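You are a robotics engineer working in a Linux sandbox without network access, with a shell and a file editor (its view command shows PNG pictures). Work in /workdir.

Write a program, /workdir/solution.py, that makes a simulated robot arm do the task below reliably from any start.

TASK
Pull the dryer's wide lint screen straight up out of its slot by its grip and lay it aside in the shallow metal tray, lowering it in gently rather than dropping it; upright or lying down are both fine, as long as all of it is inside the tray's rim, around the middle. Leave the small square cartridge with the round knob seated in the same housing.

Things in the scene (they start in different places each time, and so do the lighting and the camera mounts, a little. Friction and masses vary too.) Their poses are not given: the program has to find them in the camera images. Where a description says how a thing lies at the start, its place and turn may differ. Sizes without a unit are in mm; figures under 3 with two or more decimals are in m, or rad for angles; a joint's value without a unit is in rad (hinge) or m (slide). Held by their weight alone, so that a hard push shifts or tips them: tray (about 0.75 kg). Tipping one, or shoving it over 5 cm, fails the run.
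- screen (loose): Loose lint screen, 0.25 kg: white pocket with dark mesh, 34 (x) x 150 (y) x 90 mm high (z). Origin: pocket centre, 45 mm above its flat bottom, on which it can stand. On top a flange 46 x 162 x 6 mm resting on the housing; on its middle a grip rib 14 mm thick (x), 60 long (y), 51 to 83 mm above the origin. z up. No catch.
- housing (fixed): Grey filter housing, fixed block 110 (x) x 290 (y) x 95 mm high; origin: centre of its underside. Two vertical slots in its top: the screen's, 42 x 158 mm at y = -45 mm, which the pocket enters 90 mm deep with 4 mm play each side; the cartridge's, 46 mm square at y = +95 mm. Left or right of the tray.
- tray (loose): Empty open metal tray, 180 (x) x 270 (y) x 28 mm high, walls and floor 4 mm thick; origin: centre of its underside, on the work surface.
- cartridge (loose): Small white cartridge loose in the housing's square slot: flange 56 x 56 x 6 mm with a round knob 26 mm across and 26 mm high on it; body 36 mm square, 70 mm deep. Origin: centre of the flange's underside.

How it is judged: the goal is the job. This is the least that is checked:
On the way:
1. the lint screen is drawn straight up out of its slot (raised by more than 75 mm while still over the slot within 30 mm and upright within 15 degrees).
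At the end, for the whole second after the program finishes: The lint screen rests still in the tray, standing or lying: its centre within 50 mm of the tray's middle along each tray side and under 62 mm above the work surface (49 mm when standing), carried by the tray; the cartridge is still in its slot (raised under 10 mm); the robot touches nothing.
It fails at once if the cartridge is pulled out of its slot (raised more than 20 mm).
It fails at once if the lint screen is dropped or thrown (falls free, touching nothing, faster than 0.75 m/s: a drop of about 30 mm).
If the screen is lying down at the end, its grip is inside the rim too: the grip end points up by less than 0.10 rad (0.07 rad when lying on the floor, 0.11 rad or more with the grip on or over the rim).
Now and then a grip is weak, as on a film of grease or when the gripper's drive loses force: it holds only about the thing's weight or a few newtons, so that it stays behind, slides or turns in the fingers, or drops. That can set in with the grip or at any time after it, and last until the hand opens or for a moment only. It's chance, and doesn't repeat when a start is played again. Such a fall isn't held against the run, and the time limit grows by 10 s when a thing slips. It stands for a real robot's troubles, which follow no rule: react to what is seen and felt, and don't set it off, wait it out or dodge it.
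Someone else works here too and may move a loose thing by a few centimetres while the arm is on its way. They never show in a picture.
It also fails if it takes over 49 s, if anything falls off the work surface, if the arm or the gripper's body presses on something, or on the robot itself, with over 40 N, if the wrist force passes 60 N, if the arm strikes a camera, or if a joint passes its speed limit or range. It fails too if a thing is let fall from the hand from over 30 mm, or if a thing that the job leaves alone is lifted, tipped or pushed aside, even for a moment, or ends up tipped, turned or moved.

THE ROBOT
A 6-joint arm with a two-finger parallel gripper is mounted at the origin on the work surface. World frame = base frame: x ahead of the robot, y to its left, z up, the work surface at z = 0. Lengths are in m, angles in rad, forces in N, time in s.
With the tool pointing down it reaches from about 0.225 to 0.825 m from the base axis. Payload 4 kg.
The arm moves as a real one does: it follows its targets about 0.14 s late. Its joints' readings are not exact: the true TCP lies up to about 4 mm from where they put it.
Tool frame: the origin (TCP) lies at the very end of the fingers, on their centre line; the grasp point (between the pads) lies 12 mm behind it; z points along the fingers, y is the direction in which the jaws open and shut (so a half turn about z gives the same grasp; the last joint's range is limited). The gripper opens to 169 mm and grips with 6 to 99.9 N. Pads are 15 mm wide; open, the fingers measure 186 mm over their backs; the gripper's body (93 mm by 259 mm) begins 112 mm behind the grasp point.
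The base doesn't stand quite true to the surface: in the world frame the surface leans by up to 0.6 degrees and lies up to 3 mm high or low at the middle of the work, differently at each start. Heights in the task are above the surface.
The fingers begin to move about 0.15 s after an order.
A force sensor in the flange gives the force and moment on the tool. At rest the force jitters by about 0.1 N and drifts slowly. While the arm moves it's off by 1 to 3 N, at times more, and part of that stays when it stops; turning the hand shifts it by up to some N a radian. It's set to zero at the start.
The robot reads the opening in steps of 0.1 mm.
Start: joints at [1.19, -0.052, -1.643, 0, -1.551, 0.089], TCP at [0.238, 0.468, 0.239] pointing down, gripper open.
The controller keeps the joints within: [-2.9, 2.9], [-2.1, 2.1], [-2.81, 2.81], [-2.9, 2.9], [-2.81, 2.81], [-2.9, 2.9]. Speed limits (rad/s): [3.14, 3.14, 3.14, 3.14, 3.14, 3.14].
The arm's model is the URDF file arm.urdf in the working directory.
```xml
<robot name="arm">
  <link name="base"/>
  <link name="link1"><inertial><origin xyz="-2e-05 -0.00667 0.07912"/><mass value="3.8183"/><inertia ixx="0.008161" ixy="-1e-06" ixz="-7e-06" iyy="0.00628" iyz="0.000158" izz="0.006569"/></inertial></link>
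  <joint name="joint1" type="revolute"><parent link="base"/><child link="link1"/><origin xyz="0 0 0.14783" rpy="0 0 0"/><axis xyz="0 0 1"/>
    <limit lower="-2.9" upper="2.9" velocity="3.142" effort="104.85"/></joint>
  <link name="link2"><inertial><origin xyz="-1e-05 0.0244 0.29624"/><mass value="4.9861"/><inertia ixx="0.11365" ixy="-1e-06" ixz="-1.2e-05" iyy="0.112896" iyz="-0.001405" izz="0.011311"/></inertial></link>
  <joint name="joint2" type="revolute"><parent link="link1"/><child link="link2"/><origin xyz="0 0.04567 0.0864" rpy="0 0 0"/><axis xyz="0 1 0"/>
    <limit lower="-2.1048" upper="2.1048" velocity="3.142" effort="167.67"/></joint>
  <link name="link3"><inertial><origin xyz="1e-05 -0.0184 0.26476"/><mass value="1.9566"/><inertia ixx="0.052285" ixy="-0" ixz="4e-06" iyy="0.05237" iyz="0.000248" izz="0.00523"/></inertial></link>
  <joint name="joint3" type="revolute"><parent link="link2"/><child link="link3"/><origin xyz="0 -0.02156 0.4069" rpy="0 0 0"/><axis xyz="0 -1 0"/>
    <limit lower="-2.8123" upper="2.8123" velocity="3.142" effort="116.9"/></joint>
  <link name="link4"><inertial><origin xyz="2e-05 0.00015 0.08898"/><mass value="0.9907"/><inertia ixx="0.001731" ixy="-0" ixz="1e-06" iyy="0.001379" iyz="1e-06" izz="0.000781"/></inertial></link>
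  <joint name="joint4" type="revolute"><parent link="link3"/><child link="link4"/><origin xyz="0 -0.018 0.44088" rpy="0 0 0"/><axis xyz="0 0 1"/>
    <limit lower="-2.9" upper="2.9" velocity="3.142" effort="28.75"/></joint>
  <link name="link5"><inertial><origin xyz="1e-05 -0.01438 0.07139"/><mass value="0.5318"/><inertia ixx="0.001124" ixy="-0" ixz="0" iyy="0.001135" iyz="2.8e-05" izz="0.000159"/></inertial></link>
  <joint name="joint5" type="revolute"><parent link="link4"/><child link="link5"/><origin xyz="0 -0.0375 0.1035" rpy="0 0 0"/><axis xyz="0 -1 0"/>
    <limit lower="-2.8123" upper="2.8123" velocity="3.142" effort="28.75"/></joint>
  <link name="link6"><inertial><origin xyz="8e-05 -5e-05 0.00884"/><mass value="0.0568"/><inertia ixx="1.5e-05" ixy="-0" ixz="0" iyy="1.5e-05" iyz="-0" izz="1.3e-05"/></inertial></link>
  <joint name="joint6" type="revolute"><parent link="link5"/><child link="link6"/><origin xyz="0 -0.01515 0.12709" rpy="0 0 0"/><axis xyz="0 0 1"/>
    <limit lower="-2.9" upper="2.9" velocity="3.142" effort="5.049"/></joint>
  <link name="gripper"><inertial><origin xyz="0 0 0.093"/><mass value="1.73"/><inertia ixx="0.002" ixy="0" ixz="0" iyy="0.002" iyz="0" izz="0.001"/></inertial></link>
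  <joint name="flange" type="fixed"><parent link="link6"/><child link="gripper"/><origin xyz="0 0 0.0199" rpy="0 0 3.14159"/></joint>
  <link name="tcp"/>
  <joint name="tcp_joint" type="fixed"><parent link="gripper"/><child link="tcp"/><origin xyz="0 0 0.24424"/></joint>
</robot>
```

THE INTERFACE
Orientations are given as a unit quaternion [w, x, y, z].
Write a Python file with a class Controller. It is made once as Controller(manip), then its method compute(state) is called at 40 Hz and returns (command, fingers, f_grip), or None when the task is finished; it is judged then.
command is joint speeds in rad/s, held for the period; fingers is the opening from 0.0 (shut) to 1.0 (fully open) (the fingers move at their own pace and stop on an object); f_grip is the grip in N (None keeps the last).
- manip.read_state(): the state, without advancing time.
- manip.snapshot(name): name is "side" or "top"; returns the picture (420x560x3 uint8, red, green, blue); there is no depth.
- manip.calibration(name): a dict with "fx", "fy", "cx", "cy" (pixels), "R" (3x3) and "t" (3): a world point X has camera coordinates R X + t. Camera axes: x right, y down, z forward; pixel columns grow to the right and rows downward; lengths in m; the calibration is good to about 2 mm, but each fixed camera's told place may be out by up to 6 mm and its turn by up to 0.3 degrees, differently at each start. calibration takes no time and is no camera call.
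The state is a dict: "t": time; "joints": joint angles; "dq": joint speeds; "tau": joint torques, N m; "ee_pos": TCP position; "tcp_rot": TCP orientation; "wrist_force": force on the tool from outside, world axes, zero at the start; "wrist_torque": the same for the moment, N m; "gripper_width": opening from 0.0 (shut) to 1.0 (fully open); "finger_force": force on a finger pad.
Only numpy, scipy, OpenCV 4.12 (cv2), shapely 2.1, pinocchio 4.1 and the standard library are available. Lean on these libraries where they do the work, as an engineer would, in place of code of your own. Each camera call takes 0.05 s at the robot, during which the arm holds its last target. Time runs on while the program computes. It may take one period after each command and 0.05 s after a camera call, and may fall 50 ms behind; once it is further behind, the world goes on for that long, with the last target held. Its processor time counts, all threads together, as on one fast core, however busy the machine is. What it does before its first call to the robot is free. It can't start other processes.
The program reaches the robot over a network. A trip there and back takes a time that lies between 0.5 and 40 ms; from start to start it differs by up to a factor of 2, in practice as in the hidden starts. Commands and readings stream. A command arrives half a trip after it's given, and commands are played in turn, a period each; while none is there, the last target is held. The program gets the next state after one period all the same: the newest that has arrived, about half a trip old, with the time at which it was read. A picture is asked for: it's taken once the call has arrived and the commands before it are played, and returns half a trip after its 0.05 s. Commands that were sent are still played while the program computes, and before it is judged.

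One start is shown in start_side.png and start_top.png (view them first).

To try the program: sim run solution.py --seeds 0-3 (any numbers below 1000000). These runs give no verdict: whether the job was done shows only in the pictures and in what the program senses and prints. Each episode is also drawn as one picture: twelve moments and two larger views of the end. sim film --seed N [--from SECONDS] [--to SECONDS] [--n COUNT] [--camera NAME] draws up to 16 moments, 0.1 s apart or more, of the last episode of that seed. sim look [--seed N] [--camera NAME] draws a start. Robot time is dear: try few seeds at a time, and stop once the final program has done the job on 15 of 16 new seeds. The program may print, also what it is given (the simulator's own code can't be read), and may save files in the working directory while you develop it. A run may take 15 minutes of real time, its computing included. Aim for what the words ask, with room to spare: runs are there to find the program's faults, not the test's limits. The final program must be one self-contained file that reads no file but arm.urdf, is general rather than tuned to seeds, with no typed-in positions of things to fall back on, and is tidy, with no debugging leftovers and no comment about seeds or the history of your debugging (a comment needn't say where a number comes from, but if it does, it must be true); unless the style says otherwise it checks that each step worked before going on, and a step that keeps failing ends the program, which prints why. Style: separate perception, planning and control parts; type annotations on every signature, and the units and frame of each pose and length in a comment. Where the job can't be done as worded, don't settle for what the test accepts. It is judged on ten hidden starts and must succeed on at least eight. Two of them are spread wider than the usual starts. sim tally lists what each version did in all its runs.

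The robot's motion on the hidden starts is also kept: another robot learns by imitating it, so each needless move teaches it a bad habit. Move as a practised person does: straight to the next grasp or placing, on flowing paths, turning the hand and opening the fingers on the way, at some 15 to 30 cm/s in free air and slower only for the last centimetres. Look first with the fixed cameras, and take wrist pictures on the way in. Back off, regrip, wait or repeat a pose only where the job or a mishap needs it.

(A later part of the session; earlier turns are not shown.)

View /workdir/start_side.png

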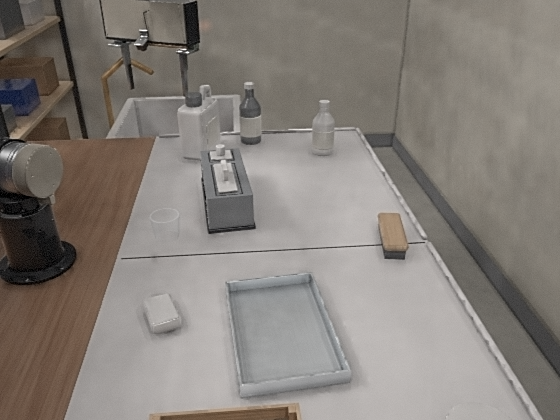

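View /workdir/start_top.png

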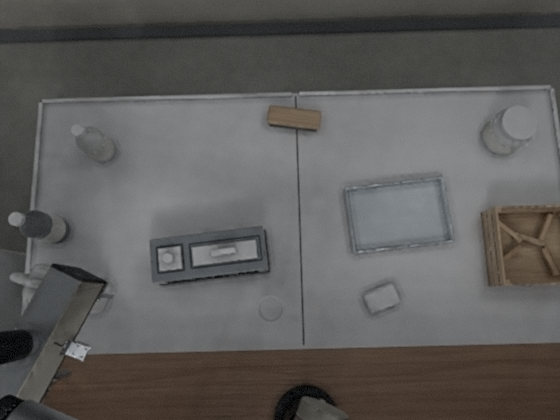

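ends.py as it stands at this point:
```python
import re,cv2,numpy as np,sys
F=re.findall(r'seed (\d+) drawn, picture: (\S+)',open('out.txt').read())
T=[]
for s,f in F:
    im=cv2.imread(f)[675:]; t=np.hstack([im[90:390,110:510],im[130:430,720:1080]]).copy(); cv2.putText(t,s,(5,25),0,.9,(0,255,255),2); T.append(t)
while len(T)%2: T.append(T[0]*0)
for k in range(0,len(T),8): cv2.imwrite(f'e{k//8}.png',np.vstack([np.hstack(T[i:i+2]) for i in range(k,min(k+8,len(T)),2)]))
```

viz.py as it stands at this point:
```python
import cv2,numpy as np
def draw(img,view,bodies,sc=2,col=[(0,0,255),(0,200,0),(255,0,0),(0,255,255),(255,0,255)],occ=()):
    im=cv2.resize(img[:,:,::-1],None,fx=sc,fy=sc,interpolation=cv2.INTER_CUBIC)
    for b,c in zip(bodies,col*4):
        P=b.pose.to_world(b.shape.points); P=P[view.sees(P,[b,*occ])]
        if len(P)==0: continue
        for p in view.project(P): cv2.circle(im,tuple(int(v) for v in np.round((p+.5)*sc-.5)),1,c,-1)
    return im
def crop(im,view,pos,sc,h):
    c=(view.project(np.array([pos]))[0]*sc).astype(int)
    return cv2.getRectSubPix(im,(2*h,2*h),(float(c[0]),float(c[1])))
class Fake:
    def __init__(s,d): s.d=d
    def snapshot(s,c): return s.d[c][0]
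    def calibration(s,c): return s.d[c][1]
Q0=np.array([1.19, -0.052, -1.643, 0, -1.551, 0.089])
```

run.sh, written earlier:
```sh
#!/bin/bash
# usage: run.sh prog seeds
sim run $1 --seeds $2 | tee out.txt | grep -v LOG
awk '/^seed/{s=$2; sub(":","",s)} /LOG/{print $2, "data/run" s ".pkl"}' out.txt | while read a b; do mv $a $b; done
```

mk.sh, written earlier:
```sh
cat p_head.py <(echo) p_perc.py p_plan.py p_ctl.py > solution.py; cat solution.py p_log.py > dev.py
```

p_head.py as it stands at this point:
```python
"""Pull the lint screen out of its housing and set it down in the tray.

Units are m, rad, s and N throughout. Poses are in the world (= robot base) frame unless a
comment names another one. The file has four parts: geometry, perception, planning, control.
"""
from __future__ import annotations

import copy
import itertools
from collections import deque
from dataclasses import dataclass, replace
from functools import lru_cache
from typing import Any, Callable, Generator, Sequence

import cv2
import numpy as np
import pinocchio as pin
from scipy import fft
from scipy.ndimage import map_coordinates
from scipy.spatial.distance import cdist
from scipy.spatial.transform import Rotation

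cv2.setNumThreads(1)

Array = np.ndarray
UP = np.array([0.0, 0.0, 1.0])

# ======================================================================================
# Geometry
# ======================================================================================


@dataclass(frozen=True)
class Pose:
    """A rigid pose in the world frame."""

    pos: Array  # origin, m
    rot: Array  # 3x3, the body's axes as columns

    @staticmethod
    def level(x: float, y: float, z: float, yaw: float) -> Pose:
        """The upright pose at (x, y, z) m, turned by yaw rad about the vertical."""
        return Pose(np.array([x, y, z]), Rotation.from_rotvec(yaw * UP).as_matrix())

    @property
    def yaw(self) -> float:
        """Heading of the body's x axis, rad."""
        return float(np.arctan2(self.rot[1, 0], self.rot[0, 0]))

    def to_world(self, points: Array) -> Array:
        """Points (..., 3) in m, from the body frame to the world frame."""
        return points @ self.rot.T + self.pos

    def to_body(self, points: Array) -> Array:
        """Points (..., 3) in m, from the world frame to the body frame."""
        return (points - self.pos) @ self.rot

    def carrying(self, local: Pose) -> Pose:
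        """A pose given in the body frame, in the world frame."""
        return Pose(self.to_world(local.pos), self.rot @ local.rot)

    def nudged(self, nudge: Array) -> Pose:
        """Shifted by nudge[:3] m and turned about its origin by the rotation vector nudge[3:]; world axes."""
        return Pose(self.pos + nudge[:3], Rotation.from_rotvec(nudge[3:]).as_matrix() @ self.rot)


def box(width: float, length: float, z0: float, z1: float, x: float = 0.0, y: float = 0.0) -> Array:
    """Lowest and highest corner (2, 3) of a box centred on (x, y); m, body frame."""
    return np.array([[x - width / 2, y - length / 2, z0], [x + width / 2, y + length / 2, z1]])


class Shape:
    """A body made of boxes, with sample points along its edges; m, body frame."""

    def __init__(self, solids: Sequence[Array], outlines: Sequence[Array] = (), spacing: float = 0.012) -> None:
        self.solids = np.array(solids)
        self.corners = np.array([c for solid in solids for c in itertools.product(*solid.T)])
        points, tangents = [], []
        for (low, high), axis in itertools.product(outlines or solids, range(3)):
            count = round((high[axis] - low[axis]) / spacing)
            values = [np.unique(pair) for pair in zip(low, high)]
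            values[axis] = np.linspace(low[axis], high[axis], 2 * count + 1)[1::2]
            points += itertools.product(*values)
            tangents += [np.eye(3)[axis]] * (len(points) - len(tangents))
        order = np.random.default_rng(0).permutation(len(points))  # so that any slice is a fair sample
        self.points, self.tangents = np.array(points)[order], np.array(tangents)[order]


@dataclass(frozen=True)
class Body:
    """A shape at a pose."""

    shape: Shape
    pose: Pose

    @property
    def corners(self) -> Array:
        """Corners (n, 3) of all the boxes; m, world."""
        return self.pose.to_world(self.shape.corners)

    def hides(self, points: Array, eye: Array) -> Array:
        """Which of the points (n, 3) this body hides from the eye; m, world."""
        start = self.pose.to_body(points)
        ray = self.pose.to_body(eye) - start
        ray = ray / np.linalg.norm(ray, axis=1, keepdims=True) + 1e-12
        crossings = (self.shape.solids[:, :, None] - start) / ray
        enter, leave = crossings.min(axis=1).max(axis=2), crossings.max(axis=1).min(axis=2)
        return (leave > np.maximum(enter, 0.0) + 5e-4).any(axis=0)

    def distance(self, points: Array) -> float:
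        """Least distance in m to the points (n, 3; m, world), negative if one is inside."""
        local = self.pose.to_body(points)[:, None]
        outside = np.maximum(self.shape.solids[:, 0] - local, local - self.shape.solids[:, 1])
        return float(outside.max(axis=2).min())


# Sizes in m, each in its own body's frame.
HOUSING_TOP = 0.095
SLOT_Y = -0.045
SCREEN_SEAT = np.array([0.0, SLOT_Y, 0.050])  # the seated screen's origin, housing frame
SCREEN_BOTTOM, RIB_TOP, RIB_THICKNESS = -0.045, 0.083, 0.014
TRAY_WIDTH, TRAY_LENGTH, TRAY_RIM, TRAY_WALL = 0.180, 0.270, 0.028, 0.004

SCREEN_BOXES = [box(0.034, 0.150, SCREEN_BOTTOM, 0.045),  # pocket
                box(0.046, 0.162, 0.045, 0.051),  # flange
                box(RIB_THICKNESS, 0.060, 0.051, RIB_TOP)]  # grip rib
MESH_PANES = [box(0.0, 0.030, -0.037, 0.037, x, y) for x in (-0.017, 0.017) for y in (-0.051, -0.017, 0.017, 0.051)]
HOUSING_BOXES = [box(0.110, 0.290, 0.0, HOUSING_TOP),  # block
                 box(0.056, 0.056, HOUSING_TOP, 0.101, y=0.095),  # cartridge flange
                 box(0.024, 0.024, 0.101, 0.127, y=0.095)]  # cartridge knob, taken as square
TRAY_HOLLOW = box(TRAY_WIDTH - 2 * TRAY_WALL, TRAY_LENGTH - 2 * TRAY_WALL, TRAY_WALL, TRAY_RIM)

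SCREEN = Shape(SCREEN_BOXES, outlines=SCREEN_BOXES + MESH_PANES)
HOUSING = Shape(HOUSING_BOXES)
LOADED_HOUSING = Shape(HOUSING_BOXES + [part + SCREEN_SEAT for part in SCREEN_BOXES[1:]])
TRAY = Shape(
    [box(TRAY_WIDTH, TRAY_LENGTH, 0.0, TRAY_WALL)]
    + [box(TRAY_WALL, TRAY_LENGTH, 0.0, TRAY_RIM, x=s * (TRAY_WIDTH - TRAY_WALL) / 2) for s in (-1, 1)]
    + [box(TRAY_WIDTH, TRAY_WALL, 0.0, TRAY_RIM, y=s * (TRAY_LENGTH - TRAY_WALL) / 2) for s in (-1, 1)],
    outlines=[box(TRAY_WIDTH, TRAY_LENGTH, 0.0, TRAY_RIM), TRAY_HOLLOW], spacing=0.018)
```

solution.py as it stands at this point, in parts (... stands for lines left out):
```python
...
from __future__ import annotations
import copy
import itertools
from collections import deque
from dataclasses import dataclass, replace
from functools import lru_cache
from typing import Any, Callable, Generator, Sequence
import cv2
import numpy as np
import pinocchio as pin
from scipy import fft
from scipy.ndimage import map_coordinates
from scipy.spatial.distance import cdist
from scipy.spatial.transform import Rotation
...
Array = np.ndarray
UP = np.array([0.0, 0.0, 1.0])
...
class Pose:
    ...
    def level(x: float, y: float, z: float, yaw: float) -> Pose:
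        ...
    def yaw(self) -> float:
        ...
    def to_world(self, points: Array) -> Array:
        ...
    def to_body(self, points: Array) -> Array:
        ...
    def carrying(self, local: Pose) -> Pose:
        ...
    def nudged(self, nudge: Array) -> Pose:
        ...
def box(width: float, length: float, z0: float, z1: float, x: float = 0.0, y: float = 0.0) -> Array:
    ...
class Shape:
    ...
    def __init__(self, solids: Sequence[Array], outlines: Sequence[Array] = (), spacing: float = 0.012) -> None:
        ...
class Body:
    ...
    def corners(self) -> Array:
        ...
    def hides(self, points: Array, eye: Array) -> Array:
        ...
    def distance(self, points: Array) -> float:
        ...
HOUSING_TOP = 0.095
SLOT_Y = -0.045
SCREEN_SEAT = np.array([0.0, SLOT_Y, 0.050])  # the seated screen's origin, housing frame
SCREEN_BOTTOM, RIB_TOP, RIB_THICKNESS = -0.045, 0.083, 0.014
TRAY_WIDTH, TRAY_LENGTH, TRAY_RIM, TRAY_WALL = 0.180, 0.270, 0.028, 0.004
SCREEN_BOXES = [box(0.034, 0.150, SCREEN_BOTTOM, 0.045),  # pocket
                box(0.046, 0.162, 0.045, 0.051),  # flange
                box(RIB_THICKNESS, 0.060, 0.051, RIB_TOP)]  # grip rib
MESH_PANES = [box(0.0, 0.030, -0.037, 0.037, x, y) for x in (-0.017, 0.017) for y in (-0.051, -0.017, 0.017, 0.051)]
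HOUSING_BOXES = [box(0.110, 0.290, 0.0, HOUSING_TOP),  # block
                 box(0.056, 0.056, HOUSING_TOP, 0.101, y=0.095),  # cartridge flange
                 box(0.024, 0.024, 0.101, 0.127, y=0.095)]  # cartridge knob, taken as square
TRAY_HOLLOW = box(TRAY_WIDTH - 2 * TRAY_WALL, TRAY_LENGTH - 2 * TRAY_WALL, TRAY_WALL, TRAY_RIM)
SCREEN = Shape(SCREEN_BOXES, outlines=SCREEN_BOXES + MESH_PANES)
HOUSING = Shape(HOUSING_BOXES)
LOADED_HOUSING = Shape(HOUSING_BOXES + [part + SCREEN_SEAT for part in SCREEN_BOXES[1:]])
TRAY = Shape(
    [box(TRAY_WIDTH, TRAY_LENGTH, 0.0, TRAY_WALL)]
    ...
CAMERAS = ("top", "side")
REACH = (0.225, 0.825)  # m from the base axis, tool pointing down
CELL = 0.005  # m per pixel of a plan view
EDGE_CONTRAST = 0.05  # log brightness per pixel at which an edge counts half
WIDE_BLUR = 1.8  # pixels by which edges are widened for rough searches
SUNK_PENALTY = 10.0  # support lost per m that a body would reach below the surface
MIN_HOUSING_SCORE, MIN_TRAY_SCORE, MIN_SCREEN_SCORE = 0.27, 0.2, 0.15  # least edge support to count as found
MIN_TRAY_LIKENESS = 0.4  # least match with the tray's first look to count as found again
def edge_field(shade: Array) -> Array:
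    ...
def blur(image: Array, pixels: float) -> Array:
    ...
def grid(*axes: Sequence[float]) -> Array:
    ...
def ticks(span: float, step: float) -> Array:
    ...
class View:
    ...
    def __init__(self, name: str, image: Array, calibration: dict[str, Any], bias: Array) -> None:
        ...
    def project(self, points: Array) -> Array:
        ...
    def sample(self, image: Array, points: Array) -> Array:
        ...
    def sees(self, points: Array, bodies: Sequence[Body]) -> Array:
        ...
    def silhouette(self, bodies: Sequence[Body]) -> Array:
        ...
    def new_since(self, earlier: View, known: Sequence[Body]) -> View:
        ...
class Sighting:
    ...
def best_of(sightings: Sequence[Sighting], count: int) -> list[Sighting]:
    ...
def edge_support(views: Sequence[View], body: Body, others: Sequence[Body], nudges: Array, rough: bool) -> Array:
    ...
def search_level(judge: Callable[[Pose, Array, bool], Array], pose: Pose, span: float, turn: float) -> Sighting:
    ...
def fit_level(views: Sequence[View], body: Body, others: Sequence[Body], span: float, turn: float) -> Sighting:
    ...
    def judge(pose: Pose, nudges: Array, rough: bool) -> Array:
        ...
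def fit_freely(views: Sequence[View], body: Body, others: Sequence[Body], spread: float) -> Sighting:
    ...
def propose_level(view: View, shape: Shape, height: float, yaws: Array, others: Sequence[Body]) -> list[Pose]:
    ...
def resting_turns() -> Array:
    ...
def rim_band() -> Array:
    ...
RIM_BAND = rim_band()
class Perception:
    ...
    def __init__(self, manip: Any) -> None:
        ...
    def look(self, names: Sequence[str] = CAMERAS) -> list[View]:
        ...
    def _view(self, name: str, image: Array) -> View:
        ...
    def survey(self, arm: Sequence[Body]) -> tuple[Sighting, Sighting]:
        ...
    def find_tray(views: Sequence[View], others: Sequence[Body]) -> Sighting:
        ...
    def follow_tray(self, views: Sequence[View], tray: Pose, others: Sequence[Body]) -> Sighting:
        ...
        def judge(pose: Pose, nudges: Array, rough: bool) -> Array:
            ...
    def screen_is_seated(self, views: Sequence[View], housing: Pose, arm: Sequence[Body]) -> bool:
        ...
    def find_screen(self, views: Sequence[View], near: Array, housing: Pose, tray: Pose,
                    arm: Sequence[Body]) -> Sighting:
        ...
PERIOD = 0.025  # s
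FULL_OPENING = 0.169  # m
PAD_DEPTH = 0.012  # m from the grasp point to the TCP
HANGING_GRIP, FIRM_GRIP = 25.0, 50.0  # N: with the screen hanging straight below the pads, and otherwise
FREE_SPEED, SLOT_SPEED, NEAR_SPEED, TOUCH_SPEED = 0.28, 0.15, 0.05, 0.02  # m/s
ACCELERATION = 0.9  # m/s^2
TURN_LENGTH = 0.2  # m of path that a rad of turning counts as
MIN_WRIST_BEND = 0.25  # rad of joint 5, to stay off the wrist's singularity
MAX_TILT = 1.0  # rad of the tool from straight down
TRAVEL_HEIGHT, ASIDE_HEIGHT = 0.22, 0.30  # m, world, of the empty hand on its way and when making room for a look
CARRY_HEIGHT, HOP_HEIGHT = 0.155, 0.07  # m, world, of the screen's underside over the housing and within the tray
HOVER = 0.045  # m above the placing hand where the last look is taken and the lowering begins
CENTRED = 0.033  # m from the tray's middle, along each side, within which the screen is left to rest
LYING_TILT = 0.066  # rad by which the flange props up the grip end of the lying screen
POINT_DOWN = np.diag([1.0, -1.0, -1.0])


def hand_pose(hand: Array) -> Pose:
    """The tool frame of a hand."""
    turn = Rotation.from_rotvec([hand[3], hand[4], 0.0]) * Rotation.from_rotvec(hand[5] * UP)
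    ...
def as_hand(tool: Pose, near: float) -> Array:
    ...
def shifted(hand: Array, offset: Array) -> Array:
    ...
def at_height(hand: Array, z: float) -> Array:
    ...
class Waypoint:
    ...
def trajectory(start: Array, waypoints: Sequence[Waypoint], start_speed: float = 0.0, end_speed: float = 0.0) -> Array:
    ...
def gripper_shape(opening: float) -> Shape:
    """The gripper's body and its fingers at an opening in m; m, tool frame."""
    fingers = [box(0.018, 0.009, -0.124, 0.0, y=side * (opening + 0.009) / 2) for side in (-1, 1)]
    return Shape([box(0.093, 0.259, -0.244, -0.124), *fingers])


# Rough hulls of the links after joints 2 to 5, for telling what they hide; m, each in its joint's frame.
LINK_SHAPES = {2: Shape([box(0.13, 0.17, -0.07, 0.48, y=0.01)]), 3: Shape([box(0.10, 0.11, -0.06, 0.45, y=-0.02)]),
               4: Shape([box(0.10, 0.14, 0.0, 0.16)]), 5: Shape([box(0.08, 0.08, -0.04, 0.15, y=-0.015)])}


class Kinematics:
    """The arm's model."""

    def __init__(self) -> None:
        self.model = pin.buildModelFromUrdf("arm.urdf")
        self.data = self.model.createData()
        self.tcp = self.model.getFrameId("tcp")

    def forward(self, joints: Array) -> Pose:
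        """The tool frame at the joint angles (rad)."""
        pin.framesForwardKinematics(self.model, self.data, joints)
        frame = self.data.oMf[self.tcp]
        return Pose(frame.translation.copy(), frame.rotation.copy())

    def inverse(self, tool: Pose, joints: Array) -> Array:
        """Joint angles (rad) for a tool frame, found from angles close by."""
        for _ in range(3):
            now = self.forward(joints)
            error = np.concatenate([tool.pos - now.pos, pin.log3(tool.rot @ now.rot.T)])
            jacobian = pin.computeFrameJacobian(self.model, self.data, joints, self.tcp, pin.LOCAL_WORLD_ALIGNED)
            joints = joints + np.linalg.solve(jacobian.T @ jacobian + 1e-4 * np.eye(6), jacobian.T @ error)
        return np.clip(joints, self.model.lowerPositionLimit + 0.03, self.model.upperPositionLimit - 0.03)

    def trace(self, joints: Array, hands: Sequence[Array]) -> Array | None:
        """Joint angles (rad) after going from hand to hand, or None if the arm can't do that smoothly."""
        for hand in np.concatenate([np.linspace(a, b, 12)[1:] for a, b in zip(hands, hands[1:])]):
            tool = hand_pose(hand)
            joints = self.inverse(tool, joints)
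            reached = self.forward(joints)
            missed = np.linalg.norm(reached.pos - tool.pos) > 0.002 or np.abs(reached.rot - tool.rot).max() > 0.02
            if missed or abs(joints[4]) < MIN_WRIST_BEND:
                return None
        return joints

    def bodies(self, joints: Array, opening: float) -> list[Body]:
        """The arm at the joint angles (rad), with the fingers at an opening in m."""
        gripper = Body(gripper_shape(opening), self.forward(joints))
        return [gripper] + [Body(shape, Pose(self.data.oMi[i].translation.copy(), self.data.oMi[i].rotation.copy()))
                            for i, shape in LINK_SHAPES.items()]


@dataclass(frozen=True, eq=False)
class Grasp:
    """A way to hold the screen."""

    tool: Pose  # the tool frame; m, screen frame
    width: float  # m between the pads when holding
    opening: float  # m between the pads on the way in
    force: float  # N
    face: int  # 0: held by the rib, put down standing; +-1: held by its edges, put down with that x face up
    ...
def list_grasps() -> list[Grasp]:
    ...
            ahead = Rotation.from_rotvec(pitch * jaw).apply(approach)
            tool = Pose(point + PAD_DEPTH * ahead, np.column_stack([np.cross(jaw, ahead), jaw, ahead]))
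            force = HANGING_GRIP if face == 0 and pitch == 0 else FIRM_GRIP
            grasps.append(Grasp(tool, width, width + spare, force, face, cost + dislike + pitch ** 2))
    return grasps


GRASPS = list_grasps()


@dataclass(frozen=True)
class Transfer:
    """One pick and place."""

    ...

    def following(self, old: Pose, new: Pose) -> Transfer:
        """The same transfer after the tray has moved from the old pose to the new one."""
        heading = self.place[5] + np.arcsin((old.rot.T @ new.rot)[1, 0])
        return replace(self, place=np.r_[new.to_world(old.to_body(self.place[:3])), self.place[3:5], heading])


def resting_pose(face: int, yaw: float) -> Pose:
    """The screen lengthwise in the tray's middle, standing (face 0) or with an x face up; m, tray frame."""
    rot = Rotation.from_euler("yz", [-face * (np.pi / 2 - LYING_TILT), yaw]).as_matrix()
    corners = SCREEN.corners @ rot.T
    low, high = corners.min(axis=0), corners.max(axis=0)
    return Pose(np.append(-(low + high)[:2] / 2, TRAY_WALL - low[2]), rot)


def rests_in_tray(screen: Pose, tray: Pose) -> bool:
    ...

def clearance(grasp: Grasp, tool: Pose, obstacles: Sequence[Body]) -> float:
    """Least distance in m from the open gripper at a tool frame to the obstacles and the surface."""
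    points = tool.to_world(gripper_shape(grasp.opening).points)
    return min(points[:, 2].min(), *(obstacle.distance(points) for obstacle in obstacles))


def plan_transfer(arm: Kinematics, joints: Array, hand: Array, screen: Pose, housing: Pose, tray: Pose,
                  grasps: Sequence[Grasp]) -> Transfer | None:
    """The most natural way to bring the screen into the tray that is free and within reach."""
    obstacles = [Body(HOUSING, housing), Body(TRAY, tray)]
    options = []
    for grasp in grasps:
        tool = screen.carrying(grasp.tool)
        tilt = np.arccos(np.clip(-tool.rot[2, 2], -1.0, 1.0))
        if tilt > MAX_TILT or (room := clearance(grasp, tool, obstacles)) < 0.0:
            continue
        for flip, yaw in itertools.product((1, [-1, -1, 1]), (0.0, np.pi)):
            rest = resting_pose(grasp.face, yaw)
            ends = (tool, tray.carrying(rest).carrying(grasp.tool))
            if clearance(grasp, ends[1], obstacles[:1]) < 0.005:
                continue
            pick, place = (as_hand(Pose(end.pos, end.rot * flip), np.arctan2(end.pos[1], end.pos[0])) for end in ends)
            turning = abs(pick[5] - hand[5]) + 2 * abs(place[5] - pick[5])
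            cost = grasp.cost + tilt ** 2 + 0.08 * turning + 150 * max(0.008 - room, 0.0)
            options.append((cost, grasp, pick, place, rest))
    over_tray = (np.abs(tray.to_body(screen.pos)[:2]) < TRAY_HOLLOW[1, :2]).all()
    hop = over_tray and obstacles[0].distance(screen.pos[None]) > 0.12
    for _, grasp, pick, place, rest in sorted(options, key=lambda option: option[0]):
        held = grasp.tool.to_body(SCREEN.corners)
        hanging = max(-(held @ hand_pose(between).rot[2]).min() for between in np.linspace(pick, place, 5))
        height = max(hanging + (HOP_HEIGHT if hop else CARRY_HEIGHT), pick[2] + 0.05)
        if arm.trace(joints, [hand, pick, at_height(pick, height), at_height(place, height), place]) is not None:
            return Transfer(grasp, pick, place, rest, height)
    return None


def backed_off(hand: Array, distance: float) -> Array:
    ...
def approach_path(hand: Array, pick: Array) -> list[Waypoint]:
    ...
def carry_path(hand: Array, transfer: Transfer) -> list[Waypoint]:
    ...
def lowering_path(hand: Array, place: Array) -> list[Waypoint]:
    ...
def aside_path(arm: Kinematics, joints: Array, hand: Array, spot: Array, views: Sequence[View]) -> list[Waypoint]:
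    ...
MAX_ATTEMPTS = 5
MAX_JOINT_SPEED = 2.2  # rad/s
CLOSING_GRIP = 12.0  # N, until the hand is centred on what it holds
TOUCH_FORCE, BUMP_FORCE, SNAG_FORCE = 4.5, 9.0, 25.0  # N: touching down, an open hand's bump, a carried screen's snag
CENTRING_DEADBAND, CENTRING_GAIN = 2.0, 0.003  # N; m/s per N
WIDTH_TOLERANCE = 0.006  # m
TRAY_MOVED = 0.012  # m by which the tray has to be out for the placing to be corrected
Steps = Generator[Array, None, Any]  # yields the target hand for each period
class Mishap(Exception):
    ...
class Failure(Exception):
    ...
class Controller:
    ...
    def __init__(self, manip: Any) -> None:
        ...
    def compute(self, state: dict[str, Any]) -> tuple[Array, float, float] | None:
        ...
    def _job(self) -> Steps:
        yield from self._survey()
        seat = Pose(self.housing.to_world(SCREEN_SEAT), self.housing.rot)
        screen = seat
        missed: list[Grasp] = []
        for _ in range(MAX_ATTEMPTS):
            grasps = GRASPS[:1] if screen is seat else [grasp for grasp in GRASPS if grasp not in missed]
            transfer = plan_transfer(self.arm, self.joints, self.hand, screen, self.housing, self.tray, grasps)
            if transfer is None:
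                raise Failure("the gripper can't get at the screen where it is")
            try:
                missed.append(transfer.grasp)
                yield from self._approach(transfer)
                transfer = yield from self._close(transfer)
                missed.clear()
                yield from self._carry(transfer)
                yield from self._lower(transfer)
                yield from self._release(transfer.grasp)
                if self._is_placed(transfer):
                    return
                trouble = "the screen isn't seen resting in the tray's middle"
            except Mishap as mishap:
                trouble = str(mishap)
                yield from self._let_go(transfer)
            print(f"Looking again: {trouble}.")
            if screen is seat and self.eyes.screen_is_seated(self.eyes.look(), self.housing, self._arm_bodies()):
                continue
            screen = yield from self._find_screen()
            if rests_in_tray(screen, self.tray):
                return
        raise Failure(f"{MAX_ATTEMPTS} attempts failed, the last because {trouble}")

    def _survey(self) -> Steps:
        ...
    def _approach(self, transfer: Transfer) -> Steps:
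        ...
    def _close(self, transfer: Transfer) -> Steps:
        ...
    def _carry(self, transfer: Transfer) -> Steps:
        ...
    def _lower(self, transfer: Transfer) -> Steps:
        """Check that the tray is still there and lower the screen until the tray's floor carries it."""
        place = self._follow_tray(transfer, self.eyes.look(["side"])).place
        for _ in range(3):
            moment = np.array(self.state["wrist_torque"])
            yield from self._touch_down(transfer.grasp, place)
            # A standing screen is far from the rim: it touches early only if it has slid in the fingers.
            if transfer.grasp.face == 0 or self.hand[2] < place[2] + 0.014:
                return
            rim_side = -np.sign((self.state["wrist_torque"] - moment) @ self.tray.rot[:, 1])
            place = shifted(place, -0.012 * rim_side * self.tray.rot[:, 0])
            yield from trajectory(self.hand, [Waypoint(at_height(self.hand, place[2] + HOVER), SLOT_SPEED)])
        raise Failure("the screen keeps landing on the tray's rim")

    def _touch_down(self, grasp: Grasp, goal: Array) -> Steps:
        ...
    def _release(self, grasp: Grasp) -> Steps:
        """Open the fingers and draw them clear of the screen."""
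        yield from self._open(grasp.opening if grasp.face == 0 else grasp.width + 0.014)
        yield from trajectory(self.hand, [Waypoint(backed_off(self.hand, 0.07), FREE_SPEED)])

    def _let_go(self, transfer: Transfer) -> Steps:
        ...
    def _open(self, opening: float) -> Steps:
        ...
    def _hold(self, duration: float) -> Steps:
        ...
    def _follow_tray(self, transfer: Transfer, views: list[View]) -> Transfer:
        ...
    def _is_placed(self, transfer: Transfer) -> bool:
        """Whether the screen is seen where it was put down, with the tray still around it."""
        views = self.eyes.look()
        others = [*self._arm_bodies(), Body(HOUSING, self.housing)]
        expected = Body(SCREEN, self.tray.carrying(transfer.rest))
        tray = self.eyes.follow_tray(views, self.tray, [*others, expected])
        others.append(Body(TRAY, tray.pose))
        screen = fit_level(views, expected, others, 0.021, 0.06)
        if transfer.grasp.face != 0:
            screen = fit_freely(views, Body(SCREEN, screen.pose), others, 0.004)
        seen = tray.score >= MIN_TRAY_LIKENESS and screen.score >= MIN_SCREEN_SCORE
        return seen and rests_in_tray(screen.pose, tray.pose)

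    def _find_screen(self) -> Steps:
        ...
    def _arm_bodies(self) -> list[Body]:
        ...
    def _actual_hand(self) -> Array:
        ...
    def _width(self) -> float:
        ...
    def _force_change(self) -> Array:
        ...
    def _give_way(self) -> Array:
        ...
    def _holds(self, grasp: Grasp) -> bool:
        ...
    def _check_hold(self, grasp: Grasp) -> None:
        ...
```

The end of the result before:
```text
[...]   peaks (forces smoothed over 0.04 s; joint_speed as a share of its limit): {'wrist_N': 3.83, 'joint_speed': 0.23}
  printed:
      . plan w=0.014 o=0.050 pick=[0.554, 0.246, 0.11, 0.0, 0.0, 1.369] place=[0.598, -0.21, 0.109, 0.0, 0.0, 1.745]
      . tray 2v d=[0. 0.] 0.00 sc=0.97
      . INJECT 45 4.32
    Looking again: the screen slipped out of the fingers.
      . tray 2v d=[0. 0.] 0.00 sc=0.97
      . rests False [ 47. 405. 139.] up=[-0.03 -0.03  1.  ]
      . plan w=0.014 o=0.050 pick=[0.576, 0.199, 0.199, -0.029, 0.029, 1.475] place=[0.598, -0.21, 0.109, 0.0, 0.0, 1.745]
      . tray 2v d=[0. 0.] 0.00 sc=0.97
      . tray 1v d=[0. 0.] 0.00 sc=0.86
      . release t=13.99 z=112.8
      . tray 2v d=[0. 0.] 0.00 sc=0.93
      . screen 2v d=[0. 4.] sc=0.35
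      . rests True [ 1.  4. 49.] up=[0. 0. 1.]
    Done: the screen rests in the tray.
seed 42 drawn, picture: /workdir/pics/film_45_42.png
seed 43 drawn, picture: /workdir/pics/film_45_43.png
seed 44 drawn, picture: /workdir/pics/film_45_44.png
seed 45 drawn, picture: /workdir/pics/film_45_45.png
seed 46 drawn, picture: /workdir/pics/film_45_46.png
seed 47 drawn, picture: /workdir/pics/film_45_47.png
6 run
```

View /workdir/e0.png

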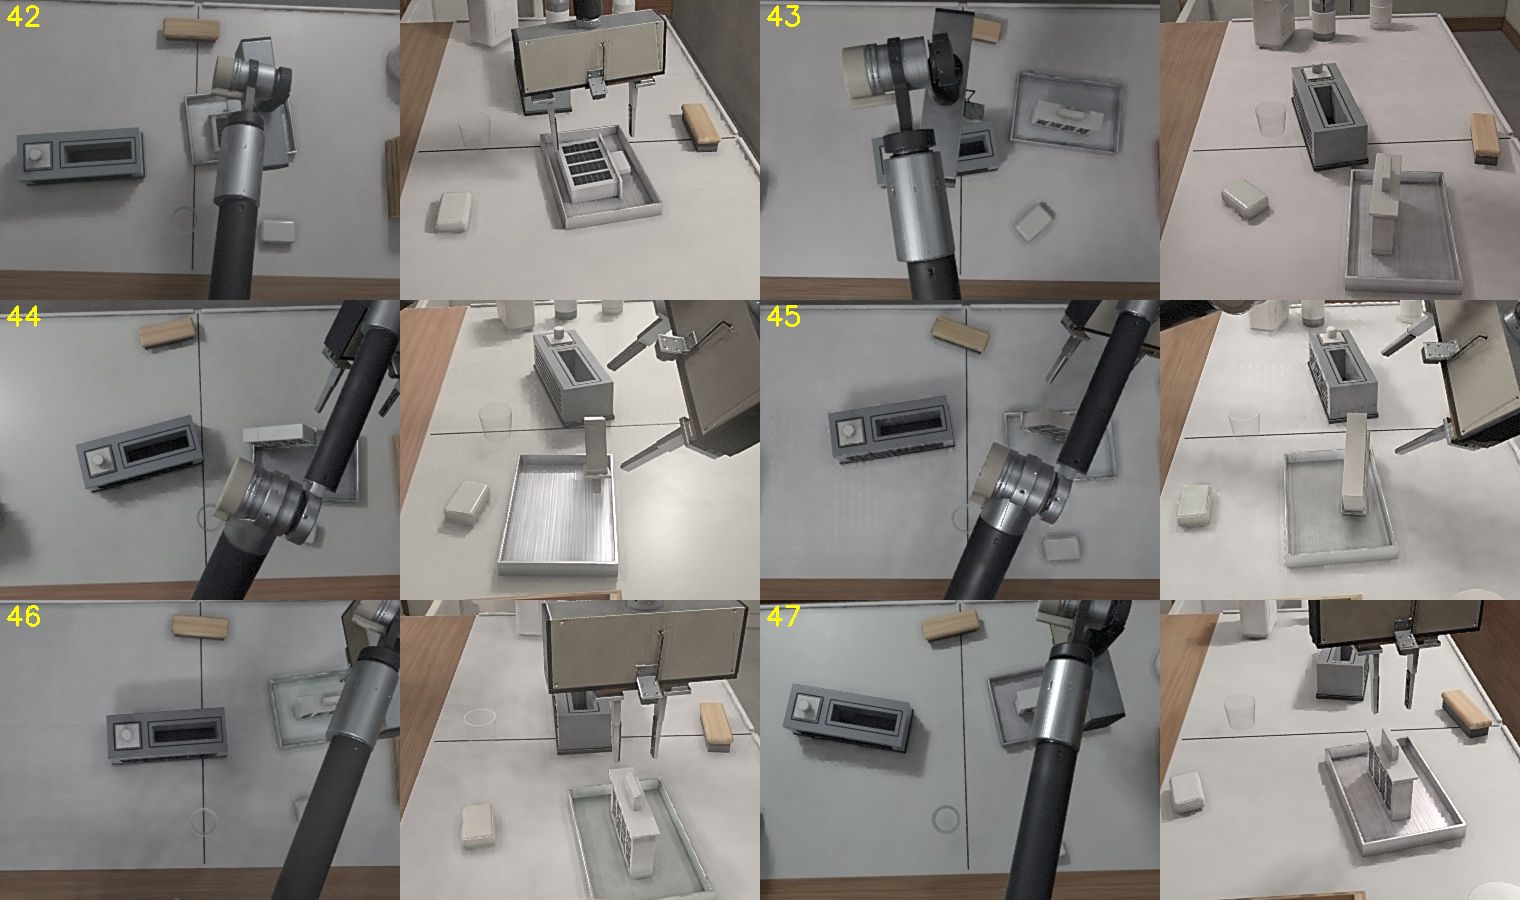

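```bash
cd /workdir; python - <<'E'
def sub(s,a,b):
    assert a in s,a
    return s.replace(a,b)
s=open('p_plan.py').read()
a=s.index("    face: int  #"); b=s.index("GRASPS = list")
s=s[:a]+'''    up: Array  # the direction that points up once the screen is put down; screen frame
    cost: float  # how much less it is liked than the plain grasp of the rib

    @property
    def lays_flat(self) -> bool:
        """Whether the screen is put down lying, when it fills most of the tray's width."""
        return abs(self.up[0]) > 0.5


def list_grasps() -> list[Grasp]:
    """The plain grasp of the rib, then those for a screen that has fallen."""
    x, y, z = np.eye(3)
    # Each hold: grasp point (m), approach, jaw axis and up (all screen frame), width (m), cost.
    holds = [(0.072 * z, -z, x, z, RIB_THICKNESS, 0.0)]
    for face, (height, cost) in itertools.product((x, -x), ((0.004, 0.1), (0.010, 0.4))):  # lying: by its edges
        level, up = height * face, np.cos(FLANGE_TILT) * face + np.sin(FLANGE_TILT) * z
        holds += [(level + 0.019 * z + along * y, -face, z, up, 0.128, cost + 15 * abs(along))
                  for along in (0.0, 0.016, -0.016)]
        holds += [(level + 0.003 * z + along * y, -face, z, up, 0.096, cost + 0.6) for along in (0.052, -0.052)]
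        holds += [(level + 0.008 * z, -face, y, up, 0.150, cost + 0.5)]
    for end in (y, -y):  # rib out of reach: by a corner of the pocket, to stand it on end for a second grasp
        up = np.cos(FLANGE_TILT) * end + np.sin(FLANGE_TILT) * z
        holds += [(0.050 * end - 0.020 * z, (z - end) / np.sqrt(2), x, up, 0.034, 3.0)]
    grasps = []
    for (point, approach, jaw, up, width, cost), pitch, (spare, dislike) in itertools.product(
            holds, (0.0, 0.35, -0.35, 0.62, -0.62, 0.79, -0.79, 0.95, -0.95), ((0.036, 0.0), (0.019, 0.4))):
        ahead = Rotation.from_rotvec(pitch * jaw).apply(approach)
        placing_tilt = np.arccos(min(-ahead @ up, 1.0))
        if width + spare <= FULL_OPENING + 1e-9 and placing_tilt < MAX_TILT:
            tool = Pose(point + PAD_DEPTH * ahead, np.column_stack([np.cross(jaw, ahead), jaw, ahead]))
            force = HANGING_GRIP if width == RIB_THICKNESS and pitch == 0 else FIRM_GRIP
            grasps.append(Grasp(tool, width, width + spare, force, up, cost + dislike + placing_tilt ** 2))
    return grasps


'''+s[b:]
a=s.index("def resting_pose"); b=s.index("    corners = SCREEN.corners @ rot.T")
s=s[:a]+'''def resting_pose(up: Array, yaw: float) -> Pose:
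    """The screen lengthwise in the tray's middle with a direction (screen frame) pointing up; m, tray frame."""
    rot = (Rotation.from_rotvec(yaw * UP) * Rotation.align_vectors(UP, up)[0]).as_matrix()
'''+s[b:]
s=s.replace("LYING_TILT","FLANGE_TILT").replace("grip end of the lying screen","grip end of a screen that lies or stands on end")
s=sub(s,"def plan_transfer",'''def trespass(tool: Pose, housing: Pose, tray: Pose) -> float:
    """How far (m) the gripper reaches, at the height of clutter, out of the strip from the housing to the tray."""
    corners = tool.to_world(gripper_shape(FULL_OPENING).corners)
    away = shapely.distance(shapely.LineString([housing.pos[:2], tray.pos[:2]]), shapely.points(corners[:, :2]))
    return max(np.minimum(away - FREE_STRIP, CLUTTER_HEIGHT - corners[:, 2]).max(), 0.0)


def plan_transfer''')
s=sub(s,"if tilt > MAX_TILT or (room := clearance(grasp, tool, obstacles)) < 0.0:","roll = np.arcsin(min(abs(tool.rot[2, 1]), 1.0))\n        if tilt > MAX_TILT or roll > MAX_ROLL or (room := clearance(grasp, tool, obstacles)) < 0.0:")
s=sub(s,"resting_pose(grasp.face, yaw)","resting_pose(grasp.up, yaw)")
s=sub(s,"            if clearance(grasp, ends[1], obstacles[:1]) < 0.005:","            outside = max(trespass(end, housing, tray) for end in ends)\n            if clearance(grasp, ends[1], obstacles[:1]) < 0.005 or (tilt > MAX_TILT / 2 and outside > 0.03):")
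s=sub(s,"tilt ** 2 + 0.08 * turning + 150 * max(0.008 - room, 0.0)","tilt ** 2 + 4 * roll ** 2 + 0.08 * turning + 150 * max(0.008 - room, 0.0) + 20 * outside")
s=sub(s,"TRAVEL_HEIGHT, ASIDE","MAX_ROLL = 0.8  # rad of the jaw axis from level\nFREE_STRIP = 0.2  # m to each side of the line from the housing to the tray, taken to be free of tall things\nCLUTTER_HEIGHT = 0.2  # m, world, up to which other things are expected outside that strip\nTRAVEL_HEIGHT, ASIDE")
open('p_plan.py','w').write(s)
s=open('p_ctl.py').read()
s=sub(s,"if transfer.grasp.face == 0 or","if not transfer.grasp.lays_flat or")
s=sub(s,"grasp.opening if grasp.face == 0 else grasp.width + 0.014","grasp.width + 0.014 if grasp.lays_flat else grasp.opening")
s=sub(s,"transfer.grasp.face != 0","transfer.grasp.lays_flat")
s=sub(s,"the screen isn't seen resting in the tray's middle","the screen isn't yet seen standing or lying in the tray's middle")
open('p_ctl.py','w').write(s)
E
bash mk.sh; awk 'length>120' solution.py
(cat inj.py; echo "_n=52") > i44.py; (cat inj.py; echo "_n=50") > i45.py; ./run.sh i44.py 44 | grep -v 'tray .v'; cp out.txt o1; ./run.sh i45.py 45| grep -v 'tray .v'; cat o1 >> out.txt; python ends.py
```

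View /workdir/e0.png

```text
seed 44: stopped at 0.19 s: the program stopped with an error, or used up its computing time (0.19 s, 0.07 s of it while the program computed)
  peaks (forces smoothed over 0.04 s; joint_speed as a share of its limit): {'wrist_N': 0.01, 'joint_speed': 0.0}
  printed:
    Traceback (most recent call last):
      File "/workdir/i44.py", line 1073, in compute
        try: r=super().compute(st)
               ~~~~~~~~~~~~~~~^^^^
      File "/workdir/i44.py", line 816, in compute
        hand = next(self.steps)
      File "/workdir/i44.py", line 838, in _job
        transfer = plan_transfer(self.arm, self.joints, self.hand, screen, self.housing, self.tray, grasps)
      File "/workdir/i44.py", line 1084, in g
        r=f(*a,**k); t=fmt(a,r)
      File "/workdir/i44.py", line 699, in plan_transfer
        outside = max(trespass(end, housing, tray) for end in ends)
      File "/workdir/i44.py", line 699, in <genexpr>
        outside = max(trespass(end, housing, tray) for end in ends)
                      ~~~~~~~~^^^^^^^^^^^^^^^^^^^^
      File "/workdir/i44.py", line 681, in trespass
        away = shapely.distance(shapely.LineString([housing.pos[:2], tray.pos[:2]]), shapely.points(corners[:, :2]))
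               ^^^^^^^
    NameError: name 'shapely' is not defined. Did you mean: 'Shape'?
1 run
seed 45: stopped at 0.18 s: the program stopped with an error, or used up its computing time (0.18 s, 0.07 s of it while the program computed)
  peaks (forces smoothed over 0.04 s; joint_speed as a share of its limit): {'wrist_N': 0.06, 'joint_speed': 0.0}
  printed:
    Traceback (most recent call last):
      File "/workdir/i45.py", line 1073, in compute
        try: r=super().compute(st)
               ~~~~~~~~~~~~~~~^^^^
      File "/workdir/i45.py", line 816, in compute
        hand = next(self.steps)
      File "/workdir/i45.py", line 838, in _job
        transfer = plan_transfer(self.arm, self.joints, self.hand, screen, self.housing, self.tray, grasps)
      File "/workdir/i45.py", line 1084, in g
        r=f(*a,**k); t=fmt(a,r)
      File "/workdir/i45.py", line 699, in plan_transfer
        outside = max(trespass(end, housing, tray) for end in ends)
      File "/workdir/i45.py", line 699, in <genexpr>
        outside = max(trespass(end, housing, tray) for end in ends)
                      ~~~~~~~~^^^^^^^^^^^^^^^^^^^^
      File "/workdir/i45.py", line 681, in trespass
        away = shapely.distance(shapely.LineString([housing.pos[:2], tray.pos[:2]]), shapely.points(corners[:, :2]))
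               ^^^^^^^
    NameError: name 'shapely' is not defined. Did you mean: 'Shape'?
1 run
```

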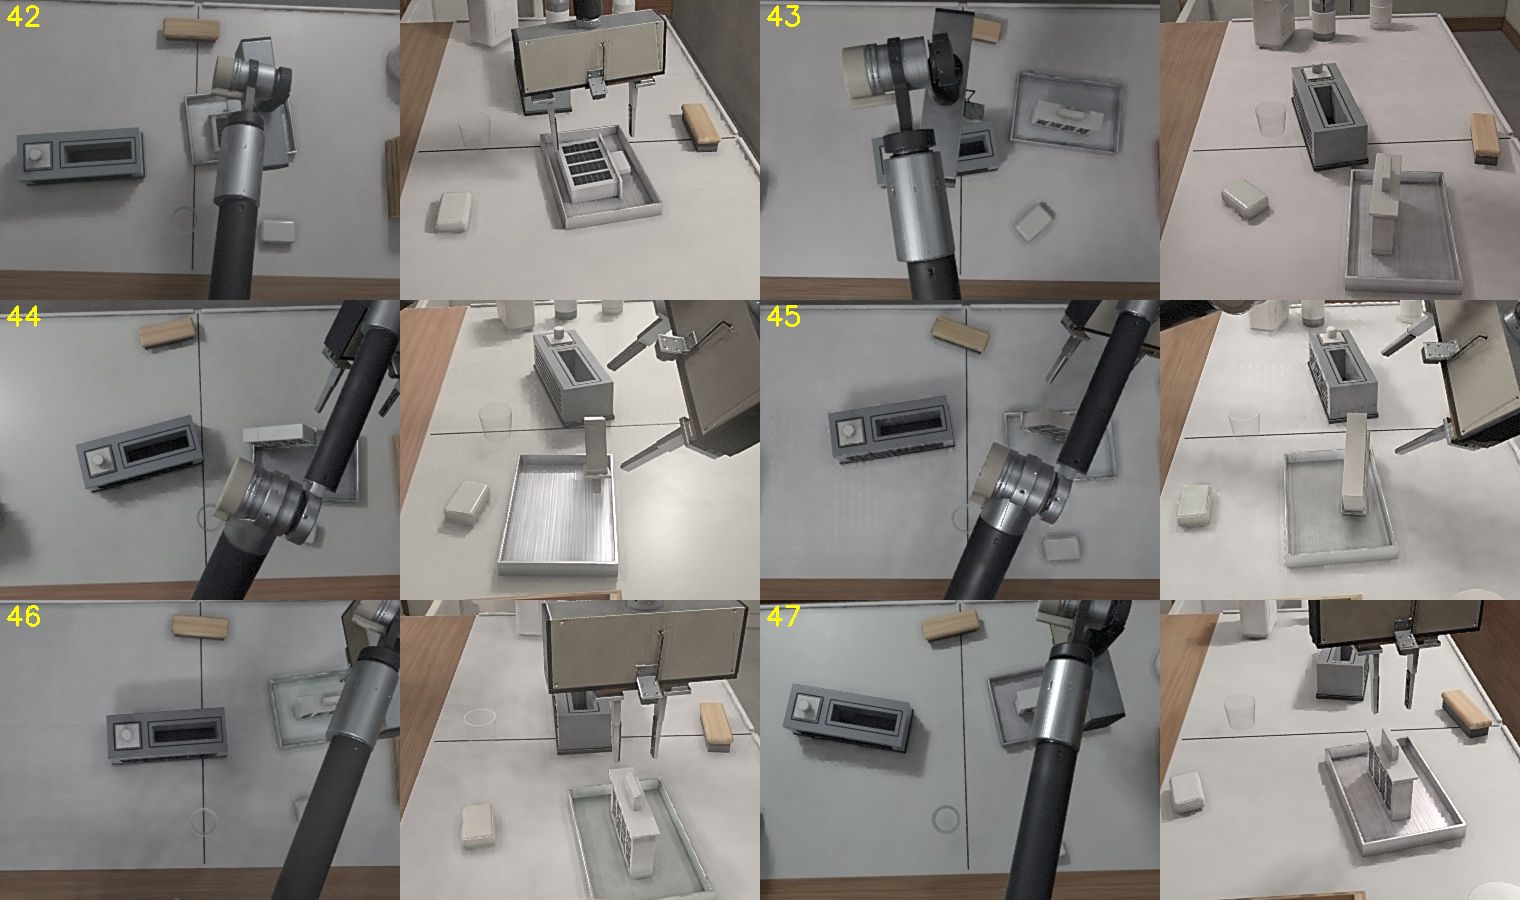

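```bash
cd /workdir; grep -q '^import shapely' p_head.py || sed -i 's/^import pinocchio as pin/&\nimport shapely/' p_head.py; bash mk.sh; export OPENBLAS_NUM_THREADS=1
cat > t3.py <<'E'
from solution import *
from viz import Q0
import time
K=Kinematics(); H0=as_hand(K.forward(Q0),1.1); r=np.random.default_rng(1); bad=0; vm=0; tm=0
for i in range(150):
    s=r.choice([-1,1]); h=Pose.level(r.uniform(.32,.72),s*r.uniform(.1,.4),0,r.uniform(-.7,.7)+np.pi*(i%5==0)); t=Pose.level(r.uniform(.34,.72),-s*r.uniform(.2,.4),0,r.uniform(-.7,.7))
    t0=time.process_time(); T=plan_transfer(K,Q0,H0,Pose(h.to_world(SCREEN_SEAT),h.rot),h,t,GRASPS[:1]); tm=max(tm,time.process_time()-t0)
    if T is None: bad+=1; print('none',h.pos,t.pos); continue
    q=Q0
    for x in np.vstack([trajectory(H0,approach_path(H0,T.pick)),trajectory(T.pick,carry_path(T.pick,T))]):
        n=K.inverse(hand_pose(x),q); vm=max(vm,abs(n-q).max()/PERIOD); q=n
print('nominal: none',bad,'max joint speed',vm,'plan time',tm)
h=Pose.level(.49,.155,0,.23); t=Pose.level(.454,-.262,0,-.09)
for up in ([.05,.81,-.59],[0,-.51,-.86],[0,1,.066],[1,0,.066]):
    o=[]
    for yaw in np.arange(0,6.2,.785):
        T=plan_transfer(K,Q0,H0,t.carrying(resting_pose(np.array(up),yaw)),h,t,GRASPS)
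        o.append(T and f"{T.grasp.width} {np.hypot(*T.pick[3:5]):.1f}/{np.hypot(*T.place[3:5]):.1f}")
    print(up,o)
E
python t3.py && { (cat inj.py; echo "_n=52") > i44.py; (cat inj.py; echo "_n=50") > i45.py; ./run.sh i44.py 44 | grep -v 'tray .v'; cp out.txt o1; ./run.sh i45.py 45| grep -v 'tray .v'; cat o1 >> out.txt; python ends.py; }
```

View /workdir/e0.png

```text
nominal: none 0 max joint speed 1.374396075286648 plan time 0.008228974
[0.05, 0.81, -0.59] ['0.034 0.5/0.2', '0.034 0.5/0.2', '0.034 0.5/0.2', '0.034 0.5/0.2', '0.034 0.5/0.2', '0.034 0.5/0.2', '0.034 0.5/0.2', '0.034 0.5/0.2']
[0, -0.51, -0.86] ['0.034 0.6/0.5', '0.034 0.6/0.5', '0.034 0.6/0.5', '0.034 0.6/0.5', '0.034 0.6/0.5', '0.034 0.6/0.5', '0.034 0.6/0.5', '0.034 0.6/0.5']
[0, 1, 0.066] ['0.014 0.6/0.9', '0.128 0.8/0.8', '0.128 0.8/0.8', '0.014 0.6/0.9', '0.014 0.7/0.8', '0.014 0.6/0.9', '0.128 0.8/0.8', '0.014 0.6/0.9']
[1, 0, 0.066] ['0.15 0.1/0.1', '0.128 0.1/0.1', '0.128 0.1/0.1', '0.128 0.1/0.1', '0.15 0.1/0.1', '0.128 0.1/0.1', '0.128 0.1/0.1', '0.128 0.1/0.1']
seed 44: ran (16.75 s, 1.47 s of it while the program computed)
  peaks (forces smoothed over 0.04 s; joint_speed as a share of its limit): {'wrist_N': 7.34, 'joint_speed': 0.32}
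  printed:
      . plan w=0.014 o=0.050 pick=[0.497, 0.11, 0.11, 0.0, 0.0, 1.805] place=[0.454, -0.262, 0.109, 0.0, 0.0, 1.484]
      . INJECT 52 4.77
    Looking again: the screen slipped out of the fingers.
      . rests False [-13. -43.  25.] up=[-1.   -0.02  0.07]
      . plan w=0.096 o=0.132 pick=[0.448, -0.36, 0.018, -0.003, -0.072, 1.74] place=[0.433, -0.318, 0.016, -0.007, -0.066, 1.467]
      . release t=14.47 z=18.0
      . screen 2v d=[0. 0.] sc=0.47
      . rests True [-18.  -1.  25.] up=[-1.   -0.01  0.06]
    Done: the screen rests in the tray.
seed 44 drawn, picture: /workdir/pics/film_48_44.png
1 run
seed 45: ran (28.12 s, 2.6 s of it while the program computed)
  peaks (forces smoothed over 0.04 s; joint_speed as a share of its limit): {'wrist_N': 5.82, 'joint_speed': 0.45}
  printed:
      . plan w=0.014 o=0.050 pick=[0.538, 0.139, 0.11, 0.0, 0.0, 1.732] place=[0.497, -0.233, 0.109, 0.0, 0.0, 1.615]
      . INJECT 50 4.77
    Looking again: the screen slipped out of the fingers.
      . rests False [38. 16. 88.] up=[ 0.   -0.43 -0.9 ]
      . plan w=0.034 o=0.070 pick=[0.537, -0.187, 0.119, -0.692, 0.069, 1.466] place=[0.499, -0.269, 0.12, 0.501, 0.022, 1.615]
      . release t=14.31 z=124.7
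      . screen 2v d=[-2.  4.] sc=0.27
      . rests False [ -1. -14.  82.] up=[ 0.   -1.    0.07]
    Looking again: the screen isn't yet seen standing or lying in the tray's middle.
      . rests False [ -2. -16.  82.] up=[-0.01  1.    0.1 ]
      . plan w=0.014 o=0.050 pick=[0.492, -0.186, 0.08, -0.682, -0.052, 1.633] place=[0.497, -0.225, 0.113, 0.789, 0.035, 1.615]
      . release t=25.79 z=111.4
      . screen 2v d=[-4.  6.] sc=0.19
      . rests True [-4.  5. 49.] up=[0. 0. 1.]
    Done: the screen rests in the tray.
seed 45 drawn, picture: /workdir/pics/film_49_45.png
1 run
```

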